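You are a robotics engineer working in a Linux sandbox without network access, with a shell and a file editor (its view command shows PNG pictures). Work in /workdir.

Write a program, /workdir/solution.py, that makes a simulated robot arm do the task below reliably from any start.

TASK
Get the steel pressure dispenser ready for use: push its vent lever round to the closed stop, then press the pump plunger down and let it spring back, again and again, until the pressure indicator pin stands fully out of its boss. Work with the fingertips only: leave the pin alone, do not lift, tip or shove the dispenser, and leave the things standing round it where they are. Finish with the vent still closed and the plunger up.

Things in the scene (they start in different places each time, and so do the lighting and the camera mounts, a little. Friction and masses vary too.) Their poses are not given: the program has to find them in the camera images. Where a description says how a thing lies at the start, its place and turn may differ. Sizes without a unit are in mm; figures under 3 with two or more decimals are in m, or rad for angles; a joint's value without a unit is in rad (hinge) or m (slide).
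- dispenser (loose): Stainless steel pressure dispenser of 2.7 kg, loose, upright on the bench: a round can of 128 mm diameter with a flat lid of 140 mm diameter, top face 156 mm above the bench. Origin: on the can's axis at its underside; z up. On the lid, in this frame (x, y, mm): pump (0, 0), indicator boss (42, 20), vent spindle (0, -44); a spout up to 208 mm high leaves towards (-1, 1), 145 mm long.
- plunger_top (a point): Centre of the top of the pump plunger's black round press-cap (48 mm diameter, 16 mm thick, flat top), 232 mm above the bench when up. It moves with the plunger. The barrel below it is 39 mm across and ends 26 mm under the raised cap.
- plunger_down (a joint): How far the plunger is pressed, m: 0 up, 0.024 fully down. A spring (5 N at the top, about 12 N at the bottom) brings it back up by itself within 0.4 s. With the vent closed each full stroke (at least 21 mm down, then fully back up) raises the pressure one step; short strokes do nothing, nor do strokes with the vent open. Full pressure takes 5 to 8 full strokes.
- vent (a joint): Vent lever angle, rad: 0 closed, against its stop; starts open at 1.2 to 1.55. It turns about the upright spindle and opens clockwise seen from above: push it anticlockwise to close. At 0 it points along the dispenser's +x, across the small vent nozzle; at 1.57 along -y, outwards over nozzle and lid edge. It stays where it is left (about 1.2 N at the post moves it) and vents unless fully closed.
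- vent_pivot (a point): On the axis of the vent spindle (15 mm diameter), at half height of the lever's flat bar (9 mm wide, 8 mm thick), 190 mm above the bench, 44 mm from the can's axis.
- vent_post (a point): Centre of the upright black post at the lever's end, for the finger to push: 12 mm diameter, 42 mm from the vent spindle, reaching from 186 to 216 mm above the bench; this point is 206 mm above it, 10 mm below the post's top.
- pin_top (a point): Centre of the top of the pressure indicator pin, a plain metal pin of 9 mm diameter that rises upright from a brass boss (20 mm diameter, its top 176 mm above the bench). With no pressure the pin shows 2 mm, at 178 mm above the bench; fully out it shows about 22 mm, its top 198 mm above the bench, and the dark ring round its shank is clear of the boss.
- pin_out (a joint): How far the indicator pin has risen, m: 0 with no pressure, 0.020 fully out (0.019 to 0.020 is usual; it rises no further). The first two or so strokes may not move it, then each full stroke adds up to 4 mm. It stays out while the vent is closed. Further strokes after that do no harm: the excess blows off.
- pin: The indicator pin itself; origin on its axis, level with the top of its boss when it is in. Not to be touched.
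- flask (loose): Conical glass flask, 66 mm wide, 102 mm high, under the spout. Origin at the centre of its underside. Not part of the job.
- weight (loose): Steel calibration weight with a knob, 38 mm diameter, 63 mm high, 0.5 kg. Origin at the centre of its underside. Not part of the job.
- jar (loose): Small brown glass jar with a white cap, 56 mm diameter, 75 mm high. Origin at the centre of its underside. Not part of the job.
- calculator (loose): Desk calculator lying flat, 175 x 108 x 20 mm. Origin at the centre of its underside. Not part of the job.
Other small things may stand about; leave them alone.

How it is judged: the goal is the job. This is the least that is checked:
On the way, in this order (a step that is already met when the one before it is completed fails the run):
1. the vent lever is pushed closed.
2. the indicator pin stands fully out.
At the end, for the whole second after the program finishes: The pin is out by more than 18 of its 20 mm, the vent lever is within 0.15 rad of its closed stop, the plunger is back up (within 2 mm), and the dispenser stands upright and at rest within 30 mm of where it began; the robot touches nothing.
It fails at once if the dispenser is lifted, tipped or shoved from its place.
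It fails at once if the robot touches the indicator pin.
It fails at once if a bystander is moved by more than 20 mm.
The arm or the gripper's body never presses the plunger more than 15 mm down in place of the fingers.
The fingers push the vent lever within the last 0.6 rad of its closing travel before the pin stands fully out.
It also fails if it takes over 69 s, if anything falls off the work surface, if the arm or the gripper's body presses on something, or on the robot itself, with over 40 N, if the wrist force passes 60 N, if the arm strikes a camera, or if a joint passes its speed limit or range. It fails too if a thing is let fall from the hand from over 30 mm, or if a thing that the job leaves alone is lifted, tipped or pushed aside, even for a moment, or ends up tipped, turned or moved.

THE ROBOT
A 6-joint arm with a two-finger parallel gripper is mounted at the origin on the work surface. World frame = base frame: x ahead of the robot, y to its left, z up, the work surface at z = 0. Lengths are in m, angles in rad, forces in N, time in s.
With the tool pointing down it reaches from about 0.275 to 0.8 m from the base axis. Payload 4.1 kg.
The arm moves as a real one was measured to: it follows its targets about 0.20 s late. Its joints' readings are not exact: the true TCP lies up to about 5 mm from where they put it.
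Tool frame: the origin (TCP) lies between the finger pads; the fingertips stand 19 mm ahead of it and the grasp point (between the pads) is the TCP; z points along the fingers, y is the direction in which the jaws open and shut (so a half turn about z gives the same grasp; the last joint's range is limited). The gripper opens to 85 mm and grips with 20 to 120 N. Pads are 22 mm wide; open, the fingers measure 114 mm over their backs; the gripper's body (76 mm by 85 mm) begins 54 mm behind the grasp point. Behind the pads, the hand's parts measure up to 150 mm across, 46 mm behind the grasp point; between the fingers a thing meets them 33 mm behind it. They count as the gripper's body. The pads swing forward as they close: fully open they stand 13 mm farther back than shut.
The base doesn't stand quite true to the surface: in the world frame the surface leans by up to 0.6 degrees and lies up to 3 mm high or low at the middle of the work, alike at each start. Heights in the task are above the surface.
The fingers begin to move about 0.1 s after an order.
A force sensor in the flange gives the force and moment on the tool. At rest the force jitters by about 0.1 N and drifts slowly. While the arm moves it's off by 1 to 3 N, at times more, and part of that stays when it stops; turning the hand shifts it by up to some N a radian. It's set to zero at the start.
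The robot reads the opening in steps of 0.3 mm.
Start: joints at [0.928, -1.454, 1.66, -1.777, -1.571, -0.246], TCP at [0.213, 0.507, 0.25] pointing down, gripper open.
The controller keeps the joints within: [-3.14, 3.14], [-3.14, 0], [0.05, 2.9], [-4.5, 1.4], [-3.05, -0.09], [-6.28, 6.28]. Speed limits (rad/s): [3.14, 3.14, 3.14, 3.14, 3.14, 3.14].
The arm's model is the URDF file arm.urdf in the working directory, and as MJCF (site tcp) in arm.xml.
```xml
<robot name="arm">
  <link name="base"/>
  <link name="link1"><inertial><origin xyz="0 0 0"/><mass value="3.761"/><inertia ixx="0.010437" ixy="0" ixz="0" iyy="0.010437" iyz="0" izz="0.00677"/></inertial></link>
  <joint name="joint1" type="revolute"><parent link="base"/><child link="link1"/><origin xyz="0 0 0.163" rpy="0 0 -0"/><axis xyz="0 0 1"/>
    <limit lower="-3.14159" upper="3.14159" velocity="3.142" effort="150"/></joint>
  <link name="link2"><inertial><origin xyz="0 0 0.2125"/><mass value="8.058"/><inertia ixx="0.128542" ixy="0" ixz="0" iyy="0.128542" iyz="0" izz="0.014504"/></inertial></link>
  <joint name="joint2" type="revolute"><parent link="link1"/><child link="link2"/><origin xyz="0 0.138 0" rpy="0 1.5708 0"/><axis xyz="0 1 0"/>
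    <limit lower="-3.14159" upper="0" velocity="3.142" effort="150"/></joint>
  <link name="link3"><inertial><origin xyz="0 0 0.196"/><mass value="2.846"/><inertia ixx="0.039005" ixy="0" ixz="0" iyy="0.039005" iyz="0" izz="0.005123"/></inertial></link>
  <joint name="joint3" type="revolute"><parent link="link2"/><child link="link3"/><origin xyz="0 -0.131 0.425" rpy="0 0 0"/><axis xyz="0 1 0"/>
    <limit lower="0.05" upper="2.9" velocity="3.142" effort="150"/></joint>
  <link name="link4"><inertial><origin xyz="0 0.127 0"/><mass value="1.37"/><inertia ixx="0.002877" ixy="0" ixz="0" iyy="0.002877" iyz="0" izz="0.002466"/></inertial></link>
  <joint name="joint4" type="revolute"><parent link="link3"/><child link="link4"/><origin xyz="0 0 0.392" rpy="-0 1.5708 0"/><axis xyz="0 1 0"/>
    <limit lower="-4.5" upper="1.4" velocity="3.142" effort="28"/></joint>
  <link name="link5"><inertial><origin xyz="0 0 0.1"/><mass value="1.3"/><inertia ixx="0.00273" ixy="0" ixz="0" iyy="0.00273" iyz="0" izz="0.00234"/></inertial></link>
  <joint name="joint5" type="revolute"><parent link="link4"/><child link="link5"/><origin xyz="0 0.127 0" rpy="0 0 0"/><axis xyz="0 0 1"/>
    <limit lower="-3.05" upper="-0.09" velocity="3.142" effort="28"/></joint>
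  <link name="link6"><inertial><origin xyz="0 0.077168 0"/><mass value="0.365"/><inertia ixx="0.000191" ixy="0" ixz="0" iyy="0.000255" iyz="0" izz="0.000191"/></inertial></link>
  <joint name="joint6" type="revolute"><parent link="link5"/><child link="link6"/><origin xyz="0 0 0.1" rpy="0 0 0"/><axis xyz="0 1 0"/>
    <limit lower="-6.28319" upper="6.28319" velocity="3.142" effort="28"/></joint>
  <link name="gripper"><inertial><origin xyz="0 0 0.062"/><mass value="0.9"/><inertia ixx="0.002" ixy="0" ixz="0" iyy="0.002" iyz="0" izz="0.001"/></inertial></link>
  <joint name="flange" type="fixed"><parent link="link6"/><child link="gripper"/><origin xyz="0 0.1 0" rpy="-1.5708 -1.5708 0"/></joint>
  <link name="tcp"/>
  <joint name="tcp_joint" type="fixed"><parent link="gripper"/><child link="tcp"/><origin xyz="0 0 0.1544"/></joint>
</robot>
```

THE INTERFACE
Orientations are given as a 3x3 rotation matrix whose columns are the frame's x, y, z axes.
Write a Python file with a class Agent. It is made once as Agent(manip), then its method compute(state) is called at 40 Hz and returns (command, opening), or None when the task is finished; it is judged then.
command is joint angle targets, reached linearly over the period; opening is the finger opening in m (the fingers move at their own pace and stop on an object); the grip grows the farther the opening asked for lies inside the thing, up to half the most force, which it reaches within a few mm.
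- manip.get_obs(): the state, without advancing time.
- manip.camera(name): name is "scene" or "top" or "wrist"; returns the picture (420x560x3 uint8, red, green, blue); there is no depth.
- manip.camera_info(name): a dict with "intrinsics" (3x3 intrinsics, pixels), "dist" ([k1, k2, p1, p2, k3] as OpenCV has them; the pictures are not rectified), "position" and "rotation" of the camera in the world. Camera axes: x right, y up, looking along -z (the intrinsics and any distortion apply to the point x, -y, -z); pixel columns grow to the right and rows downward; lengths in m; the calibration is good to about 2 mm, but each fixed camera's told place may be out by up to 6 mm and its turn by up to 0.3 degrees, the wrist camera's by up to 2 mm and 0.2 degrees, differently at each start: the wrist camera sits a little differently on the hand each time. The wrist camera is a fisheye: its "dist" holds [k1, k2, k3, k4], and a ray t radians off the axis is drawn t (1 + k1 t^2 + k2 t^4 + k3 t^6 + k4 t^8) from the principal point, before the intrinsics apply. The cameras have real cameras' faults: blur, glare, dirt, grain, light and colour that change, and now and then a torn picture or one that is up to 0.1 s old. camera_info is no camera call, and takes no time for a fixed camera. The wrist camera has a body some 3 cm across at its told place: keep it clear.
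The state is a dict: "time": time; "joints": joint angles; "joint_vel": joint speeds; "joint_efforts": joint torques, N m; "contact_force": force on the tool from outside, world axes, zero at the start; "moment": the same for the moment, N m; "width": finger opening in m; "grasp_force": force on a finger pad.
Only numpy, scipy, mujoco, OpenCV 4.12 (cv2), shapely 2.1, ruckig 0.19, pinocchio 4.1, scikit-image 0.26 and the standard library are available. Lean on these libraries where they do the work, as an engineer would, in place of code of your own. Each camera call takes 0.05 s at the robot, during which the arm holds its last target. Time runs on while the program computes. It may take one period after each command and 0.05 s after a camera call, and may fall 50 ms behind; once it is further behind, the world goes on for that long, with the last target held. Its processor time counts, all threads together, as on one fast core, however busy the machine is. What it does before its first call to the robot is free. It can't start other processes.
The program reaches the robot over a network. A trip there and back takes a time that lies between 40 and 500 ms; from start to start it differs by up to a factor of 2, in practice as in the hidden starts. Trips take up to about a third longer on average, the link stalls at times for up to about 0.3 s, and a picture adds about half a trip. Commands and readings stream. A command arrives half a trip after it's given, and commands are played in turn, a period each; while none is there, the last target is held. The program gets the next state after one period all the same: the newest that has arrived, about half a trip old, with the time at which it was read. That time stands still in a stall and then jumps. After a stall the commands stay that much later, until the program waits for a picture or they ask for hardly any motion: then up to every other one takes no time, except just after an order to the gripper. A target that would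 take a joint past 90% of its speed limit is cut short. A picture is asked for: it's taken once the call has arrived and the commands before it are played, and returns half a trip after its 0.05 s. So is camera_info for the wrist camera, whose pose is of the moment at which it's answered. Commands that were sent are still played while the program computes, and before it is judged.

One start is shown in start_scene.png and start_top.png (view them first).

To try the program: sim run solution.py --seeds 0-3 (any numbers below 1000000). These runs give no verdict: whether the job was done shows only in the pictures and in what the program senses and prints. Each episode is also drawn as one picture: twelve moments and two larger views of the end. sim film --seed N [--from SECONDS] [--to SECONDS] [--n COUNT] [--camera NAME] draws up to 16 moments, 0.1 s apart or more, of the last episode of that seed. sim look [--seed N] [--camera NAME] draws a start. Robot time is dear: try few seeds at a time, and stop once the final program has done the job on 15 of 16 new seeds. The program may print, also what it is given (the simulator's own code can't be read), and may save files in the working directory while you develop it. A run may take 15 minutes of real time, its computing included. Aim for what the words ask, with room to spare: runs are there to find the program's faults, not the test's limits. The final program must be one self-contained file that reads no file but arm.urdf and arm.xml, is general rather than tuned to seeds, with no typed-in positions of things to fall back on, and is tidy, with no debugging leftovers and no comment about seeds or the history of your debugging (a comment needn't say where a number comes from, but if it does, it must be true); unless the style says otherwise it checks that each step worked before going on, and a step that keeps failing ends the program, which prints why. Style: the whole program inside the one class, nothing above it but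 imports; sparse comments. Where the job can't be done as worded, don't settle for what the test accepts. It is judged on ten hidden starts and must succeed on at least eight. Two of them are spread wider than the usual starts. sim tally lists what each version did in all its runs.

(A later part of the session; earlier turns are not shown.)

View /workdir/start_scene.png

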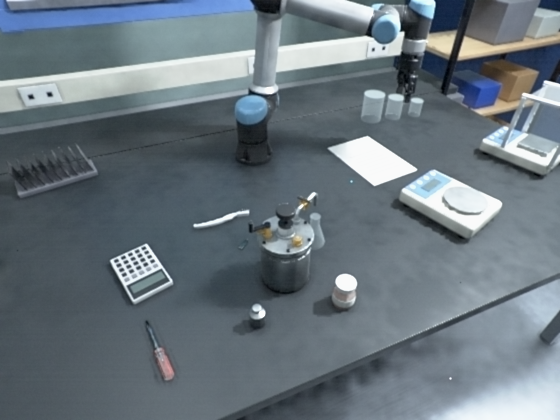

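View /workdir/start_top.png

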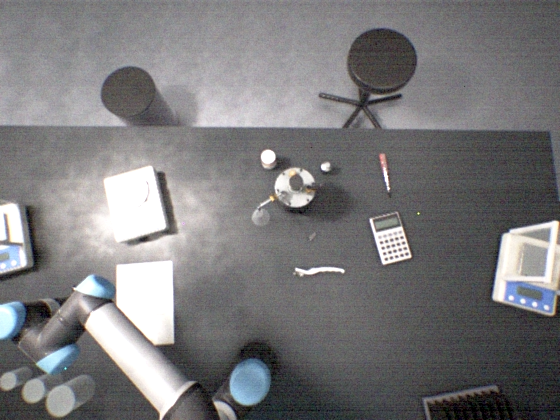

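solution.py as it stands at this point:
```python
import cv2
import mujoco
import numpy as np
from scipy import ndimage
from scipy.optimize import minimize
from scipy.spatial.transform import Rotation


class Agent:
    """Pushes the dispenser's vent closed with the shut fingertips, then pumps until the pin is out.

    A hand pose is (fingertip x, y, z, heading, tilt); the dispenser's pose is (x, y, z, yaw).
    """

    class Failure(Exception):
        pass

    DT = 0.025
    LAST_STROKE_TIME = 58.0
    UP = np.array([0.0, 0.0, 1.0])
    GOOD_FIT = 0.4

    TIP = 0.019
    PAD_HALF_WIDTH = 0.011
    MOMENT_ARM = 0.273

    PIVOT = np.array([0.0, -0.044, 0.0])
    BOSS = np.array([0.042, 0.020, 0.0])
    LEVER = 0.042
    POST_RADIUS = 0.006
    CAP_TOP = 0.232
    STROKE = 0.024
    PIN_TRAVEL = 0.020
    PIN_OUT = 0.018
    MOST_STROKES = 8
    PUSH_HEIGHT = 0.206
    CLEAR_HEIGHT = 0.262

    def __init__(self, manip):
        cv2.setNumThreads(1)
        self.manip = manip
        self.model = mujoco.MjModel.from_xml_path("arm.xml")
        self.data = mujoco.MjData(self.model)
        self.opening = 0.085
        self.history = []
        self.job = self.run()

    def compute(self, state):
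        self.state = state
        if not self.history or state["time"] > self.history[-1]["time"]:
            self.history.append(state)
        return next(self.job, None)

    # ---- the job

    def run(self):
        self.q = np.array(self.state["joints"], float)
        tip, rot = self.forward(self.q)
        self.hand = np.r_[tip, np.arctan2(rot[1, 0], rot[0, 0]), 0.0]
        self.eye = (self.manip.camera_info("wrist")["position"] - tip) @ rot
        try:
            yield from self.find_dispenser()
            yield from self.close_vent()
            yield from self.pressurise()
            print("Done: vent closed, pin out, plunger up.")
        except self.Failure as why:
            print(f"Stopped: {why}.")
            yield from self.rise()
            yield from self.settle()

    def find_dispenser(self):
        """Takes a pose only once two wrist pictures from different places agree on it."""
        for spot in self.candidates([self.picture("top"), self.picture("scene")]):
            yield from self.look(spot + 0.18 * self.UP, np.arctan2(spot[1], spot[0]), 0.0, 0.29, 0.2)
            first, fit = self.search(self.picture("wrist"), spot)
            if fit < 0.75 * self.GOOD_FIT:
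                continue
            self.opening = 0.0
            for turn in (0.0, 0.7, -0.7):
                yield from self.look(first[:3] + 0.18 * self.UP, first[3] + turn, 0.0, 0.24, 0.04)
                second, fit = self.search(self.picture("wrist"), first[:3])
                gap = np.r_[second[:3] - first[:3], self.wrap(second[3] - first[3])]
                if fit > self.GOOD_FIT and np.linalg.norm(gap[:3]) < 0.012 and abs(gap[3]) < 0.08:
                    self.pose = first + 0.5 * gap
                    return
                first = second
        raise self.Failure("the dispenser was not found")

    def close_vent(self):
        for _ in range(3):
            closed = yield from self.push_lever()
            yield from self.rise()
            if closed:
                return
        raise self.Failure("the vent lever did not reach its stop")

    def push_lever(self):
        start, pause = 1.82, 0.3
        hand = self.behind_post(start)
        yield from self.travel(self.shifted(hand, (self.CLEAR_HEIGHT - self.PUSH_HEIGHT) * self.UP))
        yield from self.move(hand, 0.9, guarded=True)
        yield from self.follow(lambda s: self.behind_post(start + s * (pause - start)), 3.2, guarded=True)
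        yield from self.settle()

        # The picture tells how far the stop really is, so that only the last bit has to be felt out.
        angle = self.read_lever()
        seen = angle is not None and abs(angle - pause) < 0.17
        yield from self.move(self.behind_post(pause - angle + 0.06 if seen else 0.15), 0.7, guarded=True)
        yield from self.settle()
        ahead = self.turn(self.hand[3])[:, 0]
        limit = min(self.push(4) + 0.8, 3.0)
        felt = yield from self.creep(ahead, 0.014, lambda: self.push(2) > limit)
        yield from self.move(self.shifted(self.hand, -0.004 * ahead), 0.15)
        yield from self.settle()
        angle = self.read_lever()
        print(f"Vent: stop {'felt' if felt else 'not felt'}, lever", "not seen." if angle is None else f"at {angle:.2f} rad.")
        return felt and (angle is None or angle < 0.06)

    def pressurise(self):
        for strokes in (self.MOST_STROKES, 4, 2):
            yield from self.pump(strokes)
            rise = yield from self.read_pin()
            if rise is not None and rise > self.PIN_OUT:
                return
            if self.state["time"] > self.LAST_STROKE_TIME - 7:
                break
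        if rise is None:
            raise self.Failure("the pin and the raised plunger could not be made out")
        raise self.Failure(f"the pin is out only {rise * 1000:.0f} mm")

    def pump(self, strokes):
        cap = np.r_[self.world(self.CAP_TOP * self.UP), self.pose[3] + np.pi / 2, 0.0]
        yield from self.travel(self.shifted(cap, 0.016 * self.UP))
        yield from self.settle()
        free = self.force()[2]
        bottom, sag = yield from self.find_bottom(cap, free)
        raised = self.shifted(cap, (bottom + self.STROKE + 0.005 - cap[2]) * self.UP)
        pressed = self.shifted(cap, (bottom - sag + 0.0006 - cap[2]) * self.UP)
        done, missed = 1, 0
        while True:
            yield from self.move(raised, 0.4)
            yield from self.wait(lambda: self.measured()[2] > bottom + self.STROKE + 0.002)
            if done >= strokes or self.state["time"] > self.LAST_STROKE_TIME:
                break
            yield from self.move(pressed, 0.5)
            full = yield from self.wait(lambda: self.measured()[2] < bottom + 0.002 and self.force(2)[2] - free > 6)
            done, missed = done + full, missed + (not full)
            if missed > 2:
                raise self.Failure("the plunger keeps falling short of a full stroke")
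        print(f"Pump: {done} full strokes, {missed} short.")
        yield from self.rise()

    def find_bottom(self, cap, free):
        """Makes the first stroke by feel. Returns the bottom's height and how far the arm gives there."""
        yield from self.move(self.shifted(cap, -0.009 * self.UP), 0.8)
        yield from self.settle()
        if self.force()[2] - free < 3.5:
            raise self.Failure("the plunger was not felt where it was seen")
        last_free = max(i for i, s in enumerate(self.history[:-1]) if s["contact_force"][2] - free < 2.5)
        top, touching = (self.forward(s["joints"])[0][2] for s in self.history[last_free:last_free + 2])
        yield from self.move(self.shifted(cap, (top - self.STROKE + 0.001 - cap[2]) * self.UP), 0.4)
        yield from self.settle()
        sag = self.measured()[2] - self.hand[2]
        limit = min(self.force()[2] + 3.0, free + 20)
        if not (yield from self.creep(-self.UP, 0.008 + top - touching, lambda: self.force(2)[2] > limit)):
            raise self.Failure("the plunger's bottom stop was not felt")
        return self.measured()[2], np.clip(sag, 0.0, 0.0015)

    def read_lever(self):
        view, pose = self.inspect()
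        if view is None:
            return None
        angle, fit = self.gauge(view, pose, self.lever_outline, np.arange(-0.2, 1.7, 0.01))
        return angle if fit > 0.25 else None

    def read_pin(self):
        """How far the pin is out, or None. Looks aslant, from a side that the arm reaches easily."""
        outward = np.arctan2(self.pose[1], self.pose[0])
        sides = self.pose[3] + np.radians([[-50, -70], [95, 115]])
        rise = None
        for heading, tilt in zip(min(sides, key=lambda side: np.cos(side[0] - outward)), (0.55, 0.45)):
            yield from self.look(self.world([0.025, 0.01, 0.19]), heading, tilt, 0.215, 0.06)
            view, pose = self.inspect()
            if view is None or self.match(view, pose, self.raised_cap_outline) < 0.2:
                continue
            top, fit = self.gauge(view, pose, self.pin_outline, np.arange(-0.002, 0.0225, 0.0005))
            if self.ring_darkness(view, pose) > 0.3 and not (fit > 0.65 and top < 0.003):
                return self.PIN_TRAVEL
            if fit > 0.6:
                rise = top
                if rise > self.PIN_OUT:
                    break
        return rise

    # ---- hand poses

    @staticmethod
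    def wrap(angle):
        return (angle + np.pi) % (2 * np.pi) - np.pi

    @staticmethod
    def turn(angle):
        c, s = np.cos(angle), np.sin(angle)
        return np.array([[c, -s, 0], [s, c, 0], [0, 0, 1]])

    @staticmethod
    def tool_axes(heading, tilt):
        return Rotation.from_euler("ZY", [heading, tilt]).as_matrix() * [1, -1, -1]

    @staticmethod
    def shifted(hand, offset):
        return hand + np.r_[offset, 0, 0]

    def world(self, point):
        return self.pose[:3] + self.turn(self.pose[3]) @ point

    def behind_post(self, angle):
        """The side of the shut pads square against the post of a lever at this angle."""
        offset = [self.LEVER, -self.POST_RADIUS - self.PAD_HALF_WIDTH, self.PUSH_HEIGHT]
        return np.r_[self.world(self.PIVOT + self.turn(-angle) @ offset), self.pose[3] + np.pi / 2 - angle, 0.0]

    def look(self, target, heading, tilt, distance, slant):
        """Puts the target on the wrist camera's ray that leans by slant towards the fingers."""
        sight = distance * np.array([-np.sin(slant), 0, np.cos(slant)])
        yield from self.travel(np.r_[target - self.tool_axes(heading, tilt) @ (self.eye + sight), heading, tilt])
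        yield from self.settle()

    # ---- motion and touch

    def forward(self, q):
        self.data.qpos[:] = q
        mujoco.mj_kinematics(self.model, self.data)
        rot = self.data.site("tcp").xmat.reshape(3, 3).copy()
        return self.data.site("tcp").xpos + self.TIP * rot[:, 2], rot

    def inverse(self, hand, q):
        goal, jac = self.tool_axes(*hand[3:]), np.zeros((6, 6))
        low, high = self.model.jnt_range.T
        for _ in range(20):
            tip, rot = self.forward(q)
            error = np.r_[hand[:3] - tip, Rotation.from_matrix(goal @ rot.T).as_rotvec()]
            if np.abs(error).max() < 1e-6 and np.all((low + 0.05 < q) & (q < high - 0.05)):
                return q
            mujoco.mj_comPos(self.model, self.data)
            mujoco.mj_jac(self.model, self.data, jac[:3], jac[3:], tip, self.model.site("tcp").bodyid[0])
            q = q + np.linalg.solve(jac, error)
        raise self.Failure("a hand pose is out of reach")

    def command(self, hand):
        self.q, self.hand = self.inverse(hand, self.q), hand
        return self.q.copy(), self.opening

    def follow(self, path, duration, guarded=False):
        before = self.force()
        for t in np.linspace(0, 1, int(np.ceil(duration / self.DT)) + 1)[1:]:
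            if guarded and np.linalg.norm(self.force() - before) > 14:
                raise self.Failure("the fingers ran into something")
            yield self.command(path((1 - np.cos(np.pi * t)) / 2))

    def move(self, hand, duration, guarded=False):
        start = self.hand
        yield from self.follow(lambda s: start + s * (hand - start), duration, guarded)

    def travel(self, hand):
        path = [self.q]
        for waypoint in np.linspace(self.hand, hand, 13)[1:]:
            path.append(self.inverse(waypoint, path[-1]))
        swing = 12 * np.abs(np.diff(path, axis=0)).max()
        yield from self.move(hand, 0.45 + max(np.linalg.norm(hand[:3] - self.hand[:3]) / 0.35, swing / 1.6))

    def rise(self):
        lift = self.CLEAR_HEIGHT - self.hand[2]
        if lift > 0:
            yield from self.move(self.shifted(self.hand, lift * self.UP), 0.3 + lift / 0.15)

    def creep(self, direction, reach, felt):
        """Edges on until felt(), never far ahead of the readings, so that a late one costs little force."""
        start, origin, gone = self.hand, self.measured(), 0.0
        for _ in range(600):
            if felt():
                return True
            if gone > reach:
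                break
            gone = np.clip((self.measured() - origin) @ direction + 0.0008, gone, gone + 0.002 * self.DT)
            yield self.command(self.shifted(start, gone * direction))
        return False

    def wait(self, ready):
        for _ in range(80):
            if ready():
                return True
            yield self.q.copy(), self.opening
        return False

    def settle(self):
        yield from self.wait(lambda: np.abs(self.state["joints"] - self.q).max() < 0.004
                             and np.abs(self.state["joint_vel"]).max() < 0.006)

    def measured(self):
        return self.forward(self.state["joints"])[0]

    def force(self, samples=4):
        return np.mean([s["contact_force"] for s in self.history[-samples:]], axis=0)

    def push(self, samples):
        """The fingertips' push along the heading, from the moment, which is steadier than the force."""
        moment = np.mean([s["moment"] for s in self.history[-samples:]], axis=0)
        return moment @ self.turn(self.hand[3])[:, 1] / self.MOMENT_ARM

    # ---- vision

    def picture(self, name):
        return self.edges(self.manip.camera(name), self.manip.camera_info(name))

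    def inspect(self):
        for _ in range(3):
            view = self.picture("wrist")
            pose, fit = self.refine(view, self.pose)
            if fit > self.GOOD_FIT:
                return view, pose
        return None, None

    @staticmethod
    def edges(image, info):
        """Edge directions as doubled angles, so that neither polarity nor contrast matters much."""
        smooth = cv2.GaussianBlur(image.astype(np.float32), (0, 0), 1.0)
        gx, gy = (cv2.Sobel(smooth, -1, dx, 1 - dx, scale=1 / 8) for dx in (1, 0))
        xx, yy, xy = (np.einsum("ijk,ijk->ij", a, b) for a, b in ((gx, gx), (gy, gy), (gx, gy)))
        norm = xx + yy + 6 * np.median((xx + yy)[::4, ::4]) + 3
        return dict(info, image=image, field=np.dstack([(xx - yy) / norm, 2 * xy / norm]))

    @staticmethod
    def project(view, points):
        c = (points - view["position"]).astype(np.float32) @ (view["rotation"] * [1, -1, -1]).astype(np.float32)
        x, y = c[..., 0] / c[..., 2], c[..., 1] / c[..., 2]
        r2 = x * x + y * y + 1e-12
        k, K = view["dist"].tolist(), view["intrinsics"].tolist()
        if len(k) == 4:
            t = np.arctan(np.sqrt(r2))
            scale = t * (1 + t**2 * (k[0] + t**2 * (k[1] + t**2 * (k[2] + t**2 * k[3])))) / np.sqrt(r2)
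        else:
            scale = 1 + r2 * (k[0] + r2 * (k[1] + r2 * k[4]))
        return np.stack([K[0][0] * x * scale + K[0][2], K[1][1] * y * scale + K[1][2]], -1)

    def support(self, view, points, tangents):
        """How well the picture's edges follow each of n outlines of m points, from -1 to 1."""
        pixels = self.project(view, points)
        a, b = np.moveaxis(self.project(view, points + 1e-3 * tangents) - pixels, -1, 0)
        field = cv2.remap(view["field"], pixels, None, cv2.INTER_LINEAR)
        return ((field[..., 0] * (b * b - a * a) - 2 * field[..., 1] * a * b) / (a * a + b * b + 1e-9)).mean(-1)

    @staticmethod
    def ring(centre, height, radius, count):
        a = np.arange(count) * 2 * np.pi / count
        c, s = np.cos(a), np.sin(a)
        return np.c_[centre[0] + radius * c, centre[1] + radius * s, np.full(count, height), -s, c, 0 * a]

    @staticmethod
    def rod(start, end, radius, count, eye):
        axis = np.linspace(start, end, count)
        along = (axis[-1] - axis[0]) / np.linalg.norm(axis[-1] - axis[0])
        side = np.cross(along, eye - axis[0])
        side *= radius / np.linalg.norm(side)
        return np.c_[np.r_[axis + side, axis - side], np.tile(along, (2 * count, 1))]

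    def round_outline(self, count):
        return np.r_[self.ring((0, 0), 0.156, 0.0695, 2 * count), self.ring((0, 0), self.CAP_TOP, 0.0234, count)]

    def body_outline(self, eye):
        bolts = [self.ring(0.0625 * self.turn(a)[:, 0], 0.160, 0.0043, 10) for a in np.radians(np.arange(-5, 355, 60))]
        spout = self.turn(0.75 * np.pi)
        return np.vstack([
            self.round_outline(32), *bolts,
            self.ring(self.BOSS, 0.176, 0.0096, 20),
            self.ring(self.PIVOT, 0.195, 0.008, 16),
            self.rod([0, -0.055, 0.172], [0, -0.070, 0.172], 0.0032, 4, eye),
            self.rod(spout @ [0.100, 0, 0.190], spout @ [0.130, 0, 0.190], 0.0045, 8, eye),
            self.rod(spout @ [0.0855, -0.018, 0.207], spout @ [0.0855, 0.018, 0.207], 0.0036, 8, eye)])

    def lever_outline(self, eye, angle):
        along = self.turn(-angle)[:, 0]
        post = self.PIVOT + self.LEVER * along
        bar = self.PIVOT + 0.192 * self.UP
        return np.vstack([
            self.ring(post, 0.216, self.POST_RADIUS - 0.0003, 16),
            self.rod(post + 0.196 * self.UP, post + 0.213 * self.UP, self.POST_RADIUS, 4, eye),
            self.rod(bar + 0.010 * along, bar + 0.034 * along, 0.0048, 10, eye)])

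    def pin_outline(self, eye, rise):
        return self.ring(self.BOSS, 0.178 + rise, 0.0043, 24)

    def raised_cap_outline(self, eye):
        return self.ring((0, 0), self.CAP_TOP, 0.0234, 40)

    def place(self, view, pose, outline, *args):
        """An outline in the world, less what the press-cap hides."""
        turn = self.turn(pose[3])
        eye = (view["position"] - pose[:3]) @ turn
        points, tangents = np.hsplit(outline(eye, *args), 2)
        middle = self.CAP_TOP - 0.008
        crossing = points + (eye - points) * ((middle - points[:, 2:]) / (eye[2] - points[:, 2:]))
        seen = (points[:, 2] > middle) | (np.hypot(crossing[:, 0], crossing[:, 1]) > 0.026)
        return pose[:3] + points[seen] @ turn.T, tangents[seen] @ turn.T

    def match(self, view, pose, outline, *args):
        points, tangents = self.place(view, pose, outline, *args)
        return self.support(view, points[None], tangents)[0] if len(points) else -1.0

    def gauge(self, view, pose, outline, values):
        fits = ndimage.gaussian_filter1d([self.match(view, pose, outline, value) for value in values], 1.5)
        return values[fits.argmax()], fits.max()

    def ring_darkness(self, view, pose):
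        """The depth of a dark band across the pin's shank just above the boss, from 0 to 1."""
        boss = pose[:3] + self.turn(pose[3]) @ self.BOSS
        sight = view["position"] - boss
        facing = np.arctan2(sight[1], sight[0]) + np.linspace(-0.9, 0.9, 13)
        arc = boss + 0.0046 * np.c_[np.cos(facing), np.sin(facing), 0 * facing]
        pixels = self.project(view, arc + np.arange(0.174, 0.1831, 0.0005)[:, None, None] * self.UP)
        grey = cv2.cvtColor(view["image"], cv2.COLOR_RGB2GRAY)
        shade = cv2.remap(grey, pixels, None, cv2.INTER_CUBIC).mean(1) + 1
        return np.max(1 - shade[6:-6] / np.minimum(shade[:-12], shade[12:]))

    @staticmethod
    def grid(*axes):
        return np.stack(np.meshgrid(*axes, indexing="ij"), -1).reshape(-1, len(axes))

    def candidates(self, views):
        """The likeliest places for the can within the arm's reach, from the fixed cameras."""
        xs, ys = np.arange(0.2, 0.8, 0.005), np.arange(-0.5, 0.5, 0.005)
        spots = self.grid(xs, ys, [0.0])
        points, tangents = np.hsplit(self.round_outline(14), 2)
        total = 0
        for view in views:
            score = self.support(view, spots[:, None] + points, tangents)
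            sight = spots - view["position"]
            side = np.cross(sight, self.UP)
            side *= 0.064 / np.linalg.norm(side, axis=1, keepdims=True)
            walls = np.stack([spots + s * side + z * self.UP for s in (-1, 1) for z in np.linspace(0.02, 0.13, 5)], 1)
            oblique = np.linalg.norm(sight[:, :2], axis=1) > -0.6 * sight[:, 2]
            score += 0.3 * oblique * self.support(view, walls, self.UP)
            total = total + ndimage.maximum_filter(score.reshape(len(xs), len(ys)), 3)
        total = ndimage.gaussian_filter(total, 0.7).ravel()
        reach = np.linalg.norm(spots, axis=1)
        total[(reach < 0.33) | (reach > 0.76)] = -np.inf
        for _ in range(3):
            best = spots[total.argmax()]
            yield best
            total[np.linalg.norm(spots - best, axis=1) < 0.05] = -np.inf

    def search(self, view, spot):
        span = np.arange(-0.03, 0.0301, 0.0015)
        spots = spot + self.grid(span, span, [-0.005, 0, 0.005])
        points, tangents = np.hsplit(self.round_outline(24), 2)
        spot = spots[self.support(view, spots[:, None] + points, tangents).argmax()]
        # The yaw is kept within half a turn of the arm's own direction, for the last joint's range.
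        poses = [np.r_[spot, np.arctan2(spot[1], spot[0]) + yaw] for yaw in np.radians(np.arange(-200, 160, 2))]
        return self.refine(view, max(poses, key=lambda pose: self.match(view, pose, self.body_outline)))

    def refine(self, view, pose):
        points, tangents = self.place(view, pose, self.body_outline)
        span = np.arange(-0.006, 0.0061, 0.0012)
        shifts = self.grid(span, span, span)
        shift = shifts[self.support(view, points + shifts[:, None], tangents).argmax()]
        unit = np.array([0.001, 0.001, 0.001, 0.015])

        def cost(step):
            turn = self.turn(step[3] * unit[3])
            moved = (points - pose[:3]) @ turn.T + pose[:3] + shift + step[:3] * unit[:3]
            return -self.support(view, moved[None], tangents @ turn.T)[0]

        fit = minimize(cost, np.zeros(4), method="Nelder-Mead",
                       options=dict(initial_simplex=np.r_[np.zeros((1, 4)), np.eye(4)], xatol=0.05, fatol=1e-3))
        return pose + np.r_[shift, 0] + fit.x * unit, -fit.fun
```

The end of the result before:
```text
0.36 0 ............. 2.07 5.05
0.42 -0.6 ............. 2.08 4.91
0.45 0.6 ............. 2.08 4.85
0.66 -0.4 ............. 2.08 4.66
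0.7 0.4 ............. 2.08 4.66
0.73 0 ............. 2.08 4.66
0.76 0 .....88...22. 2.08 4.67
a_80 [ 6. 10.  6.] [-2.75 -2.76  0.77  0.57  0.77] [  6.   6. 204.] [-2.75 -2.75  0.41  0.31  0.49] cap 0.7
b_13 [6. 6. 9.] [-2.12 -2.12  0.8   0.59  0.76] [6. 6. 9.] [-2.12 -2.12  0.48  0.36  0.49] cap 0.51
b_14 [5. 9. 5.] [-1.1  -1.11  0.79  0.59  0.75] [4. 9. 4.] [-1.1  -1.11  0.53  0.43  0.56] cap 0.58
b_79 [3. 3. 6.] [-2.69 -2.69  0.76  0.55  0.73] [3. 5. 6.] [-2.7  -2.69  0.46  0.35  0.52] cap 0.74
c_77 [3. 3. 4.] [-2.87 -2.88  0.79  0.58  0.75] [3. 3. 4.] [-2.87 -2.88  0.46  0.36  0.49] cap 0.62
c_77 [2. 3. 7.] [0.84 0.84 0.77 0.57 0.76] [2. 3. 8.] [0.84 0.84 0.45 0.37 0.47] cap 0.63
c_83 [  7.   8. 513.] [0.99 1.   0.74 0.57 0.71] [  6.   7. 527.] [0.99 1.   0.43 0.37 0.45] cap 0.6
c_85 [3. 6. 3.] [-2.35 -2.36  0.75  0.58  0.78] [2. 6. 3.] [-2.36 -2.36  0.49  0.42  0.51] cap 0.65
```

```bash
cd /workdir; python - <<'E'
s=open('solution.py').read()
s=s.replace("GOOD_FIT = 0.4","GOOD_FIT = 0.35").replace("fit < 0.75 * self.GOOD_FIT","fit < 0.8 * self.GOOD_FIT").replace("        for _ in range(3):\n            best = spots","        for _ in range(5):\n            best = spots")
s=s.replace('''    def picture(self, name):
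        return self.edges(self.manip.camera(name), self.manip.camera_info(name))
''','''    def picture(self, name):
        return self.edges(self.manip.camera(name), self.manip.camera_info(name))
''').replace("        # The picture tells how far the stop really is, so that only the last bit has to be felt out.\n","        # The picture tells how far off the stop is, so only the last bit has to be felt out.\n")
s=s.replace('''    @staticmethod
    def ring(centre''','''    @staticmethod
    def ring(centre''')
s=s.replace('''    @staticmethod
    def ring(centre, height, radius, count):
''','''    @staticmethod
    def ring(centre, height, radius, count):
        """Like every outline: rows of a point and the tangent there."""
''')
open('solution.py','w').write(s)
E
cat solution.py; awk 'length>120' solution.py
```

```bash
cd /workdir; sim run solution.py --seeds 1000-1003
```

```text
import cv2
import mujoco
import numpy as np
from scipy import ndimage
from scipy.optimize import minimize
from scipy.spatial.transform import Rotation


class Agent:
    """Pushes the dispenser's vent closed with the shut fingertips, then pumps until the pin is out.

    A hand pose is (fingertip x, y, z, heading, tilt); the dispenser's pose is (x, y, z, yaw).
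    """

    class Failure(Exception):
        pass

    DT = 0.025
    LAST_STROKE_TIME = 58.0
    UP = np.array([0.0, 0.0, 1.0])
    GOOD_FIT = 0.35

    TIP = 0.019
    PAD_HALF_WIDTH = 0.011
    MOMENT_ARM = 0.273

    PIVOT = np.array([0.0, -0.044, 0.0])
    BOSS = np.array([0.042, 0.020, 0.0])
    LEVER = 0.042
    POST_RADIUS = 0.006
    CAP_TOP = 0.232
    STROKE = 0.024
    PIN_TRAVEL = 0.020
    PIN_OUT = 0.018
    MOST_STROKES = 8
    PUSH_HEIGHT = 0.206
    CLEAR_HEIGHT = 0.262

    def __init__(self, manip):
        cv2.setNumThreads(1)
        self.manip = manip
        self.model = mujoco.MjModel.from_xml_path("arm.xml")
        self.data = mujoco.MjData(self.model)
        self.opening = 0.085
        self.history = []
        self.job = self.run()

    def compute(self, state):
        self.state = state
        if not self.history or state["time"] > self.history[-1]["time"]:
            self.history.append(state)
        return next(self.job, None)

    # ---- the job

    def run(self):
        self.q = np.array(self.state["joints"], float)
        tip, rot = self.forward(self.q)
        self.hand = np.r_[tip, np.arctan2(rot[1, 0], rot[0, 0]), 0.0]
        self.eye = (self.manip.camera_info("wrist")["position"] - tip) @ rot
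        try:
            yield from self.find_dispenser()
            yield from self.close_vent()
            yield from self.pressurise()
            print("Done: vent closed, pin out, plunger up.")
        except self.Failure as why:
            print(f"Stopped: {why}.")
            yield from self.rise()
            yield from self.settle()

    def find_dispenser(self):
        """Takes a pose only once two wrist pictures from different places agree on it."""
        for spot in self.candidates([self.picture("top"), self.picture("scene")]):
            yield from self.look(spot + 0.18 * self.UP, np.arctan2(spot[1], spot[0]), 0.0, 0.29, 0.2)
            first, fit = self.search(self.picture("wrist"), spot)
            if fit < 0.8 * self.GOOD_FIT:
                continue
            self.opening = 0.0
            for turn in (0.0, 0.7, -0.7):
                yield from self.look(first[:3] + 0.18 * self.UP, first[3] + turn, 0.0, 0.24, 0.04)
                second, fit = self.search(self.picture("wrist"), first[:3])
                gap = np.r_[second[:3] - first[:3], self.wrap(second[3] - first[3])]
                if fit > self.GOOD_FIT and np.linalg.norm(gap[:3]) < 0.012 and abs(gap[3]) < 0.08:
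                    self.pose = first + 0.5 * gap
                    return
                first = second
        raise self.Failure("the dispenser was not found")

    def close_vent(self):
        for _ in range(3):
            closed = yield from self.push_lever()
            yield from self.rise()
            if closed:
                return
        raise self.Failure("the vent lever did not reach its stop")

    def push_lever(self):
        start, pause = 1.82, 0.3
        hand = self.behind_post(start)
        yield from self.travel(self.shifted(hand, (self.CLEAR_HEIGHT - self.PUSH_HEIGHT) * self.UP))
        yield from self.move(hand, 0.9, guarded=True)
        yield from self.follow(lambda s: self.behind_post(start + s * (pause - start)), 3.2, guarded=True)
        yield from self.settle()

        # The picture tells how far off the stop is, so only the last bit has to be felt out.
        angle = self.read_lever()
        seen = angle is not None and abs(angle - pause) < 0.17
        yield from self.move(self.behind_post(pause - angle + 0.06 if seen else 0.15), 0.7, guarded=True)
        yield from self.settle()
        ahead = self.turn(self.hand[3])[:, 0]
        limit = min(self.push(4) + 0.8, 3.0)
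        felt = yield from self.creep(ahead, 0.014, lambda: self.push(2) > limit)
        yield from self.move(self.shifted(self.hand, -0.004 * ahead), 0.15)
        yield from self.settle()
        angle = self.read_lever()
        print(f"Vent: stop {'felt' if felt else 'not felt'}, lever", "not seen." if angle is None else f"at {angle:.2f} rad.")
        return felt and (angle is None or angle < 0.06)

    def pressurise(self):
        for strokes in (self.MOST_STROKES, 4, 2):
            yield from self.pump(strokes)
            rise = yield from self.read_pin()
            if rise is not None and rise > self.PIN_OUT:
                return
            if self.state["time"] > self.LAST_STROKE_TIME - 7:
                break
        if rise is None:
            raise self.Failure("the pin and the raised plunger could not be made out")
        raise self.Failure(f"the pin is out only {rise * 1000:.0f} mm")

    def pump(self, strokes):
        cap = np.r_[self.world(self.CAP_TOP * self.UP), self.pose[3] + np.pi / 2, 0.0]
        yield from self.travel(self.shifted(cap, 0.016 * self.UP))
        yield from self.settle()
        free = self.force()[2]
        bottom, sag = yield from self.find_bottom(cap, free)
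        raised = self.shifted(cap, (bottom + self.STROKE + 0.005 - cap[2]) * self.UP)
        pressed = self.shifted(cap, (bottom - sag + 0.0006 - cap[2]) * self.UP)
        done, missed = 1, 0
        while True:
            yield from self.move(raised, 0.4)
            yield from self.wait(lambda: self.measured()[2] > bottom + self.STROKE + 0.002)
            if done >= strokes or self.state["time"] > self.LAST_STROKE_TIME:
                break
            yield from self.move(pressed, 0.5)
            full = yield from self.wait(lambda: self.measured()[2] < bottom + 0.002 and self.force(2)[2] - free > 6)
            done, missed = done + full, missed + (not full)
            if missed > 2:
                raise self.Failure("the plunger keeps falling short of a full stroke")
        print(f"Pump: {done} full strokes, {missed} short.")
        yield from self.rise()

    def find_bottom(self, cap, free):
        """Makes the first stroke by feel. Returns the bottom's height and how far the arm gives there."""
        yield from self.move(self.shifted(cap, -0.009 * self.UP), 0.8)
        yield from self.settle()
        if self.force()[2] - free < 3.5:
            raise self.Failure("the plunger was not felt where it was seen")
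        last_free = max(i for i, s in enumerate(self.history[:-1]) if s["contact_force"][2] - free < 2.5)
        top, touching = (self.forward(s["joints"])[0][2] for s in self.history[last_free:last_free + 2])
        yield from self.move(self.shifted(cap, (top - self.STROKE + 0.001 - cap[2]) * self.UP), 0.4)
        yield from self.settle()
        sag = self.measured()[2] - self.hand[2]
        limit = min(self.force()[2] + 3.0, free + 20)
        if not (yield from self.creep(-self.UP, 0.008 + top - touching, lambda: self.force(2)[2] > limit)):
            raise self.Failure("the plunger's bottom stop was not felt")
        return self.measured()[2], np.clip(sag, 0.0, 0.0015)

    def read_lever(self):
        view, pose = self.inspect()
        if view is None:
            return None
        angle, fit = self.gauge(view, pose, self.lever_outline, np.arange(-0.2, 1.7, 0.01))
        return angle if fit > 0.25 else None

    def read_pin(self):
        """How far the pin is out, or None. Looks aslant, from a side that the arm reaches easily."""
        outward = np.arctan2(self.pose[1], self.pose[0])
        sides = self.pose[3] + np.radians([[-50, -70], [95, 115]])
        rise = None
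        for heading, tilt in zip(min(sides, key=lambda side: np.cos(side[0] - outward)), (0.55, 0.45)):
            yield from self.look(self.world([0.025, 0.01, 0.19]), heading, tilt, 0.215, 0.06)
            view, pose = self.inspect()
            if view is None or self.match(view, pose, self.raised_cap_outline) < 0.2:
                continue
            top, fit = self.gauge(view, pose, self.pin_outline, np.arange(-0.002, 0.0225, 0.0005))
            if self.ring_darkness(view, pose) > 0.3 and not (fit > 0.65 and top < 0.003):
                return self.PIN_TRAVEL
            if fit > 0.6:
                rise = top
                if rise > self.PIN_OUT:
                    break
        return rise

    # ---- hand poses

    @staticmethod
    def wrap(angle):
        return (angle + np.pi) % (2 * np.pi) - np.pi

    @staticmethod
    def turn(angle):
        c, s = np.cos(angle), np.sin(angle)
        return np.array([[c, -s, 0], [s, c, 0], [0, 0, 1]])

    @staticmethod
    def tool_axes(heading, tilt):
        return Rotation.from_euler("ZY", [heading, tilt]).as_matrix() * [1, -1, -1]

    @staticmethod
    def shifted(hand, offset):
        return hand + np.r_[offset, 0, 0]

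    def world(self, point):
        return self.pose[:3] + self.turn(self.pose[3]) @ point

    def behind_post(self, angle):
        """The side of the shut pads square against the post of a lever at this angle."""
        offset = [self.LEVER, -self.POST_RADIUS - self.PAD_HALF_WIDTH, self.PUSH_HEIGHT]
        return np.r_[self.world(self.PIVOT + self.turn(-angle) @ offset), self.pose[3] + np.pi / 2 - angle, 0.0]

    def look(self, target, heading, tilt, distance, slant):
        """Puts the target on the wrist camera's ray that leans by slant towards the fingers."""
        sight = distance * np.array([-np.sin(slant), 0, np.cos(slant)])
        yield from self.travel(np.r_[target - self.tool_axes(heading, tilt) @ (self.eye + sight), heading, tilt])
        yield from self.settle()

    # ---- motion and touch

    def forward(self, q):
        self.data.qpos[:] = q
        mujoco.mj_kinematics(self.model, self.data)
        rot = self.data.site("tcp").xmat.reshape(3, 3).copy()
        return self.data.site("tcp").xpos + self.TIP * rot[:, 2], rot

    def inverse(self, hand, q):
        goal, jac = self.tool_axes(*hand[3:]), np.zeros((6, 6))
        low, high = self.model.jnt_range.T
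        for _ in range(20):
            tip, rot = self.forward(q)
            error = np.r_[hand[:3] - tip, Rotation.from_matrix(goal @ rot.T).as_rotvec()]
            if np.abs(error).max() < 1e-6 and np.all((low + 0.05 < q) & (q < high - 0.05)):
                return q
            mujoco.mj_comPos(self.model, self.data)
            mujoco.mj_jac(self.model, self.data, jac[:3], jac[3:], tip, self.model.site("tcp").bodyid[0])
            q = q + np.linalg.solve(jac, error)
        raise self.Failure("a hand pose is out of reach")

    def command(self, hand):
        self.q, self.hand = self.inverse(hand, self.q), hand
        return self.q.copy(), self.opening

    def follow(self, path, duration, guarded=False):
        before = self.force()
        for t in np.linspace(0, 1, int(np.ceil(duration / self.DT)) + 1)[1:]:
            if guarded and np.linalg.norm(self.force() - before) > 14:
                raise self.Failure("the fingers ran into something")
            yield self.command(path((1 - np.cos(np.pi * t)) / 2))

    def move(self, hand, duration, guarded=False):
        start = self.hand
        yield from self.follow(lambda s: start + s * (hand - start), duration, guarded)

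    def travel(self, hand):
        path = [self.q]
        for waypoint in np.linspace(self.hand, hand, 13)[1:]:
            path.append(self.inverse(waypoint, path[-1]))
        swing = 12 * np.abs(np.diff(path, axis=0)).max()
        yield from self.move(hand, 0.45 + max(np.linalg.norm(hand[:3] - self.hand[:3]) / 0.35, swing / 1.6))

    def rise(self):
        lift = self.CLEAR_HEIGHT - self.hand[2]
        if lift > 0:
            yield from self.move(self.shifted(self.hand, lift * self.UP), 0.3 + lift / 0.15)

    def creep(self, direction, reach, felt):
        """Edges on until felt(), never far ahead of the readings, so that a late one costs little force."""
        start, origin, gone = self.hand, self.measured(), 0.0
        for _ in range(600):
            if felt():
                return True
            if gone > reach:
                break
            gone = np.clip((self.measured() - origin) @ direction + 0.0008, gone, gone + 0.002 * self.DT)
            yield self.command(self.shifted(start, gone * direction))
        return False

    def wait(self, ready):
        for _ in range(80):
            if ready():
                return True
            yield self.q.copy(), self.opening
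        return False

    def settle(self):
        yield from self.wait(lambda: np.abs(self.state["joints"] - self.q).max() < 0.004
                             and np.abs(self.state["joint_vel"]).max() < 0.006)

    def measured(self):
        return self.forward(self.state["joints"])[0]

    def force(self, samples=4):
        return np.mean([s["contact_force"] for s in self.history[-samples:]], axis=0)

    def push(self, samples):
        """The fingertips' push along the heading, from the moment, which is steadier than the force."""
        moment = np.mean([s["moment"] for s in self.history[-samples:]], axis=0)
        return moment @ self.turn(self.hand[3])[:, 1] / self.MOMENT_ARM

    # ---- vision

    def picture(self, name):
        return self.edges(self.manip.camera(name), self.manip.camera_info(name))

    def inspect(self):
        for _ in range(3):
            view = self.picture("wrist")
            pose, fit = self.refine(view, self.pose)
            if fit > self.GOOD_FIT:
                return view, pose
        return None, None

    @staticmethod
    def edges(image, info):
        """Edge directions as doubled angles, so that neither polarity nor contrast matters much."""
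        smooth = cv2.GaussianBlur(image.astype(np.float32), (0, 0), 1.0)
        gx, gy = (cv2.Sobel(smooth, -1, dx, 1 - dx, scale=1 / 8) for dx in (1, 0))
        xx, yy, xy = (np.einsum("ijk,ijk->ij", a, b) for a, b in ((gx, gx), (gy, gy), (gx, gy)))
        norm = xx + yy + 6 * np.median((xx + yy)[::4, ::4]) + 3
        return dict(info, image=image, field=np.dstack([(xx - yy) / norm, 2 * xy / norm]))

    @staticmethod
    def project(view, points):
        c = (points - view["position"]).astype(np.float32) @ (view["rotation"] * [1, -1, -1]).astype(np.float32)
        x, y = c[..., 0] / c[..., 2], c[..., 1] / c[..., 2]
        r2 = x * x + y * y + 1e-12
        k, K = view["dist"].tolist(), view["intrinsics"].tolist()
        if len(k) == 4:
            t = np.arctan(np.sqrt(r2))
            scale = t * (1 + t**2 * (k[0] + t**2 * (k[1] + t**2 * (k[2] + t**2 * k[3])))) / np.sqrt(r2)
        else:
            scale = 1 + r2 * (k[0] + r2 * (k[1] + r2 * k[4]))
        return np.stack([K[0][0] * x * scale + K[0][2], K[1][1] * y * scale + K[1][2]], -1)

    def support(self, view, points, tangents):
        """How well the picture's edges follow each of n outlines of m points, from -1 to 1."""
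        pixels = self.project(view, points)
        a, b = np.moveaxis(self.project(view, points + 1e-3 * tangents) - pixels, -1, 0)
        field = cv2.remap(view["field"], pixels, None, cv2.INTER_LINEAR)
        return ((field[..., 0] * (b * b - a * a) - 2 * field[..., 1] * a * b) / (a * a + b * b + 1e-9)).mean(-1)

    @staticmethod
    def ring(centre, height, radius, count):
        """Like every outline: rows of a point and the tangent there."""
        a = np.arange(count) * 2 * np.pi / count
        c, s = np.cos(a), np.sin(a)
        return np.c_[centre[0] + radius * c, centre[1] + radius * s, np.full(count, height), -s, c, 0 * a]

    @staticmethod
    def rod(start, end, radius, count, eye):
        axis = np.linspace(start, end, count)
        along = (axis[-1] - axis[0]) / np.linalg.norm(axis[-1] - axis[0])
        side = np.cross(along, eye - axis[0])
        side *= radius / np.linalg.norm(side)
        return np.c_[np.r_[axis + side, axis - side], np.tile(along, (2 * count, 1))]

    def round_outline(self, count):
        return np.r_[self.ring((0, 0), 0.156, 0.0695, 2 * count), self.ring((0, 0), self.CAP_TOP, 0.0234, count)]

    def body_outline(self, eye):
        bolts = [self.ring(0.0625 * self.turn(a)[:, 0], 0.160, 0.0043, 10) for a in np.radians(np.arange(-5, 355, 60))]
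        spout = self.turn(0.75 * np.pi)
        return np.vstack([
            self.round_outline(32), *bolts,
            self.ring(self.BOSS, 0.176, 0.0096, 20),
            self.ring(self.PIVOT, 0.195, 0.008, 16),
            self.rod([0, -0.055, 0.172], [0, -0.070, 0.172], 0.0032, 4, eye),
            self.rod(spout @ [0.100, 0, 0.190], spout @ [0.130, 0, 0.190], 0.0045, 8, eye),
            self.rod(spout @ [0.0855, -0.018, 0.207], spout @ [0.0855, 0.018, 0.207], 0.0036, 8, eye)])

    def lever_outline(self, eye, angle):
        along = self.turn(-angle)[:, 0]
        post = self.PIVOT + self.LEVER * along
        bar = self.PIVOT + 0.192 * self.UP
        return np.vstack([
            self.ring(post, 0.216, self.POST_RADIUS - 0.0003, 16),
            self.rod(post + 0.196 * self.UP, post + 0.213 * self.UP, self.POST_RADIUS, 4, eye),
            self.rod(bar + 0.010 * along, bar + 0.034 * along, 0.0048, 10, eye)])

    def pin_outline(self, eye, rise):
        return self.ring(self.BOSS, 0.178 + rise, 0.0043, 24)

    def raised_cap_outline(self, eye):
        return self.ring((0, 0), self.CAP_TOP, 0.0234, 40)

    def place(self, view, pose, outline, *args):
        """An outline in the world, less what the press-cap hides."""
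        turn = self.turn(pose[3])
        eye = (view["position"] - pose[:3]) @ turn
        points, tangents = np.hsplit(outline(eye, *args), 2)
        middle = self.CAP_TOP - 0.008
        crossing = points + (eye - points) * ((middle - points[:, 2:]) / (eye[2] - points[:, 2:]))
        seen = (points[:, 2] > middle) | (np.hypot(crossing[:, 0], crossing[:, 1]) > 0.026)
        return pose[:3] + points[seen] @ turn.T, tangents[seen] @ turn.T

    def match(self, view, pose, outline, *args):
        points, tangents = self.place(view, pose, outline, *args)
        return self.support(view, points[None], tangents)[0] if len(points) else -1.0

    def gauge(self, view, pose, outline, values):
        fits = ndimage.gaussian_filter1d([self.match(view, pose, outline, value) for value in values], 1.5)
        return values[fits.argmax()], fits.max()

    def ring_darkness(self, view, pose):
        """The depth of a dark band across the pin's shank just above the boss, from 0 to 1."""
        boss = pose[:3] + self.turn(pose[3]) @ self.BOSS
        sight = view["position"] - boss
        facing = np.arctan2(sight[1], sight[0]) + np.linspace(-0.9, 0.9, 13)
        arc = boss + 0.0046 * np.c_[np.cos(facing), np.sin(facing), 0 * facing]
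        pixels = self.project(view, arc + np.arange(0.174, 0.1831, 0.0005)[:, None, None] * self.UP)
        grey = cv2.cvtColor(view["image"], cv2.COLOR_RGB2GRAY)
        shade = cv2.remap(grey, pixels, None, cv2.INTER_CUBIC).mean(1) + 1
        return np.max(1 - shade[6:-6] / np.minimum(shade[:-12], shade[12:]))

    @staticmethod
    def grid(*axes):
        return np.stack(np.meshgrid(*axes, indexing="ij"), -1).reshape(-1, len(axes))

    def candidates(self, views):
        """The likeliest places for the can within the arm's reach, from the fixed cameras."""
        xs, ys = np.arange(0.2, 0.8, 0.005), np.arange(-0.5, 0.5, 0.005)
        spots = self.grid(xs, ys, [0.0])
        points, tangents = np.hsplit(self.round_outline(14), 2)
        total = 0
        for view in views:
            score = self.support(view, spots[:, None] + points, tangents)
            sight = spots - view["position"]
            side = np.cross(sight, self.UP)
            side *= 0.064 / np.linalg.norm(side, axis=1, keepdims=True)
            walls = np.stack([spots + s * side + z * self.UP for s in (-1, 1) for z in np.linspace(0.02, 0.13, 5)], 1)
            oblique = np.linalg.norm(sight[:, :2], axis=1) > -0.6 * sight[:, 2]
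            score += 0.3 * oblique * self.support(view, walls, self.UP)
            total = total + ndimage.maximum_filter(score.reshape(len(xs), len(ys)), 3)
        total = ndimage.gaussian_filter(total, 0.7).ravel()
        reach = np.linalg.norm(spots, axis=1)
        total[(reach < 0.33) | (reach > 0.76)] = -np.inf
        for _ in range(5):
            best = spots[total.argmax()]
            yield best
            total[np.linalg.norm(spots - best, axis=1) < 0.05] = -np.inf

    def search(self, view, spot):
        span = np.arange(-0.03, 0.0301, 0.0015)
        spots = spot + self.grid(span, span, [-0.005, 0, 0.005])
        points, tangents = np.hsplit(self.round_outline(24), 2)
        spot = spots[self.support(view, spots[:, None] + points, tangents).argmax()]
        # The yaw is kept within half a turn of the arm's own direction, for the last joint's range.
        poses = [np.r_[spot, np.arctan2(spot[1], spot[0]) + yaw] for yaw in np.radians(np.arange(-200, 160, 2))]
        return self.refine(view, max(poses, key=lambda pose: self.match(view, pose, self.body_outline)))

    def refine(self, view, pose):
        points, tangents = self.place(view, pose, self.body_outline)
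        span = np.arange(-0.006, 0.0061, 0.0012)
        shifts = self.grid(span, span, span)
        shift = shifts[self.support(view, points + shifts[:, None], tangents).argmax()]
        unit = np.array([0.001, 0.001, 0.001, 0.015])

        def cost(step):
            turn = self.turn(step[3] * unit[3])
            moved = (points - pose[:3]) @ turn.T + pose[:3] + shift + step[:3] * unit[:3]
            return -self.support(view, moved[None], tangents @ turn.T)[0]

        fit = minimize(cost, np.zeros(4), method="Nelder-Mead",
                       options=dict(initial_simplex=np.r_[np.zeros((1, 4)), np.eye(4)], xatol=0.05, fatol=1e-3))
        return pose + np.r_[shift, 0] + fit.x * unit, -fit.fun
        print(f"Vent: stop {'felt' if felt else 'not felt'}, lever", "not seen." if angle is None else f"at {angle:.2f} rad.")
```

```text
seed 1000: ran (40.88 s, 1.18 s of it while the program computed)
  peaks (forces smoothed over 0.04 s; joint_speed as a share of its limit): {'wrist_N': 18.0, 'joint_speed': 0.62}
  printed:
    Vent: stop felt, lever at 0.01 rad.
    Pump: 8 full strokes, 0 short.
    Done: vent closed, pin out, plunger up.
seed 1001: ran (37.98 s, 1.31 s of it while the program computed)
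  peaks (forces smoothed over 0.04 s; joint_speed as a share of its limit): {'wrist_N': 18.58, 'joint_speed': 0.32}
  printed:
    Vent: stop felt, lever at 0.01 rad.
    Pump: 8 full strokes, 0 short.
    Done: vent closed, pin out, plunger up.
seed 1002: ran (36.94 s, 0.78 s of it while the program computed)
  peaks (forces smoothed over 0.04 s; joint_speed as a share of its limit): {'wrist_N': 18.76, 'joint_speed': 0.49}
  printed:
    Vent: stop felt, lever at -0.01 rad.
    Pump: 8 full strokes, 0 short.
    Done: vent closed, pin out, plunger up.
seed 1003: ran (37.96 s, 1.01 s of it while the program computed)
  peaks (forces smoothed over 0.04 s; joint_speed as a share of its limit): {'wrist_N': 16.86, 'joint_speed': 0.51}
  printed:
    Vent: stop felt, lever at -0.01 rad.
    Pump: 8 full strokes, 0 short.
    Done: vent closed, pin out, plunger up.
seed 1000 drawn, picture: /workdir/pics/film_17_1000.png
seed 1001 drawn, picture: /workdir/pics/film_17_1001.png
seed 1002 drawn, picture: /workdir/pics/film_17_1002.png
seed 1003 drawn, picture: /workdir/pics/film_17_1003.png
4 run
```

```bash
cd /workdir; python - <<'E'
s=open('solution.py').read()
s=s.replace('''        yield from self.move(self.shifted(cap, -0.009 * self.UP), 0.8)
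''','''        begin = len(self.history) - 1
        yield from self.move(self.shifted(cap, -0.009 * self.UP), 0.8)
''')
a=s.index("        last_free = max("); b=s.index("        yield from self.move(self.shifted(cap, (top -")
s=s[:a]+'''        # The top is taken as high as the readings allow; the creep covers the doubt.
        heights = np.array([self.forward(s["joints"])[0][2] for s in self.history[begin:]])
        loaded = np.array([s["contact_force"][2] - free > 3 for s in self.history[begin:]])
        top = heights[max(loaded.argmax() - 1, 0)]
        doubt = top - heights[np.roll(~loaded, 1)].min(initial=top)
'''+s[b:]
s=s.replace("heights[np.roll(~loaded, 1)].min(initial=top)","heights[1:][~loaded[:-1]].min(initial=top)").replace("0.008 + top - touching","0.008 + doubt")
s=s.replace('''        print(f"Vent: stop {'felt' if felt else 'not felt'}, lever", "not seen." if angle is None else f"at {angle:.2f} rad.")
''','''        lever = "not seen" if angle is None else f"at {angle:.2f} rad"
        print(f"Vent: stop {'felt' if felt else 'not felt'}, lever {lever}.")
''')
open('solution.py','w').write(s)
E
sim run solution.py --seeds 2000-2003 | grep -v drawn
```

```text
seed 2000: ran (37.27 s, 1.02 s of it while the program computed)
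  peaks (forces smoothed over 0.04 s; joint_speed as a share of its limit): {'wrist_N': 19.5, 'joint_speed': 0.36}
  printed:
    Vent: stop felt, lever at 0.01 rad.
    Pump: 8 full strokes, 0 short.
    Done: vent closed, pin out, plunger up.
seed 2001: ran (40.83 s, 1.08 s of it while the program computed)
  peaks (forces smoothed over 0.04 s; joint_speed as a share of its limit): {'wrist_N': 19.43, 'joint_speed': 0.64}
  printed:
    Vent: stop felt, lever at -0.01 rad.
    Pump: 8 full strokes, 0 short.
    Done: vent closed, pin out, plunger up.
seed 2002: ran (37.16 s, 1.26 s of it while the program computed)
  peaks (forces smoothed over 0.04 s; joint_speed as a share of its limit): {'wrist_N': 17.19, 'joint_speed': 0.27}
  printed:
    Vent: stop felt, lever at 0.01 rad.
    Pump: 8 full strokes, 0 short.
    Done: vent closed, pin out, plunger up.
seed 2003: ran (38.4 s, 0.76 s of it while the program computed)
  peaks (forces smoothed over 0.04 s; joint_speed as a share of its limit): {'wrist_N': 17.74, 'joint_speed': 0.47}
  printed:
    Vent: stop felt, lever at -0.01 rad.
    Pump: 8 full strokes, 0 short.
    Done: vent closed, pin out, plunger up.
4 run
```

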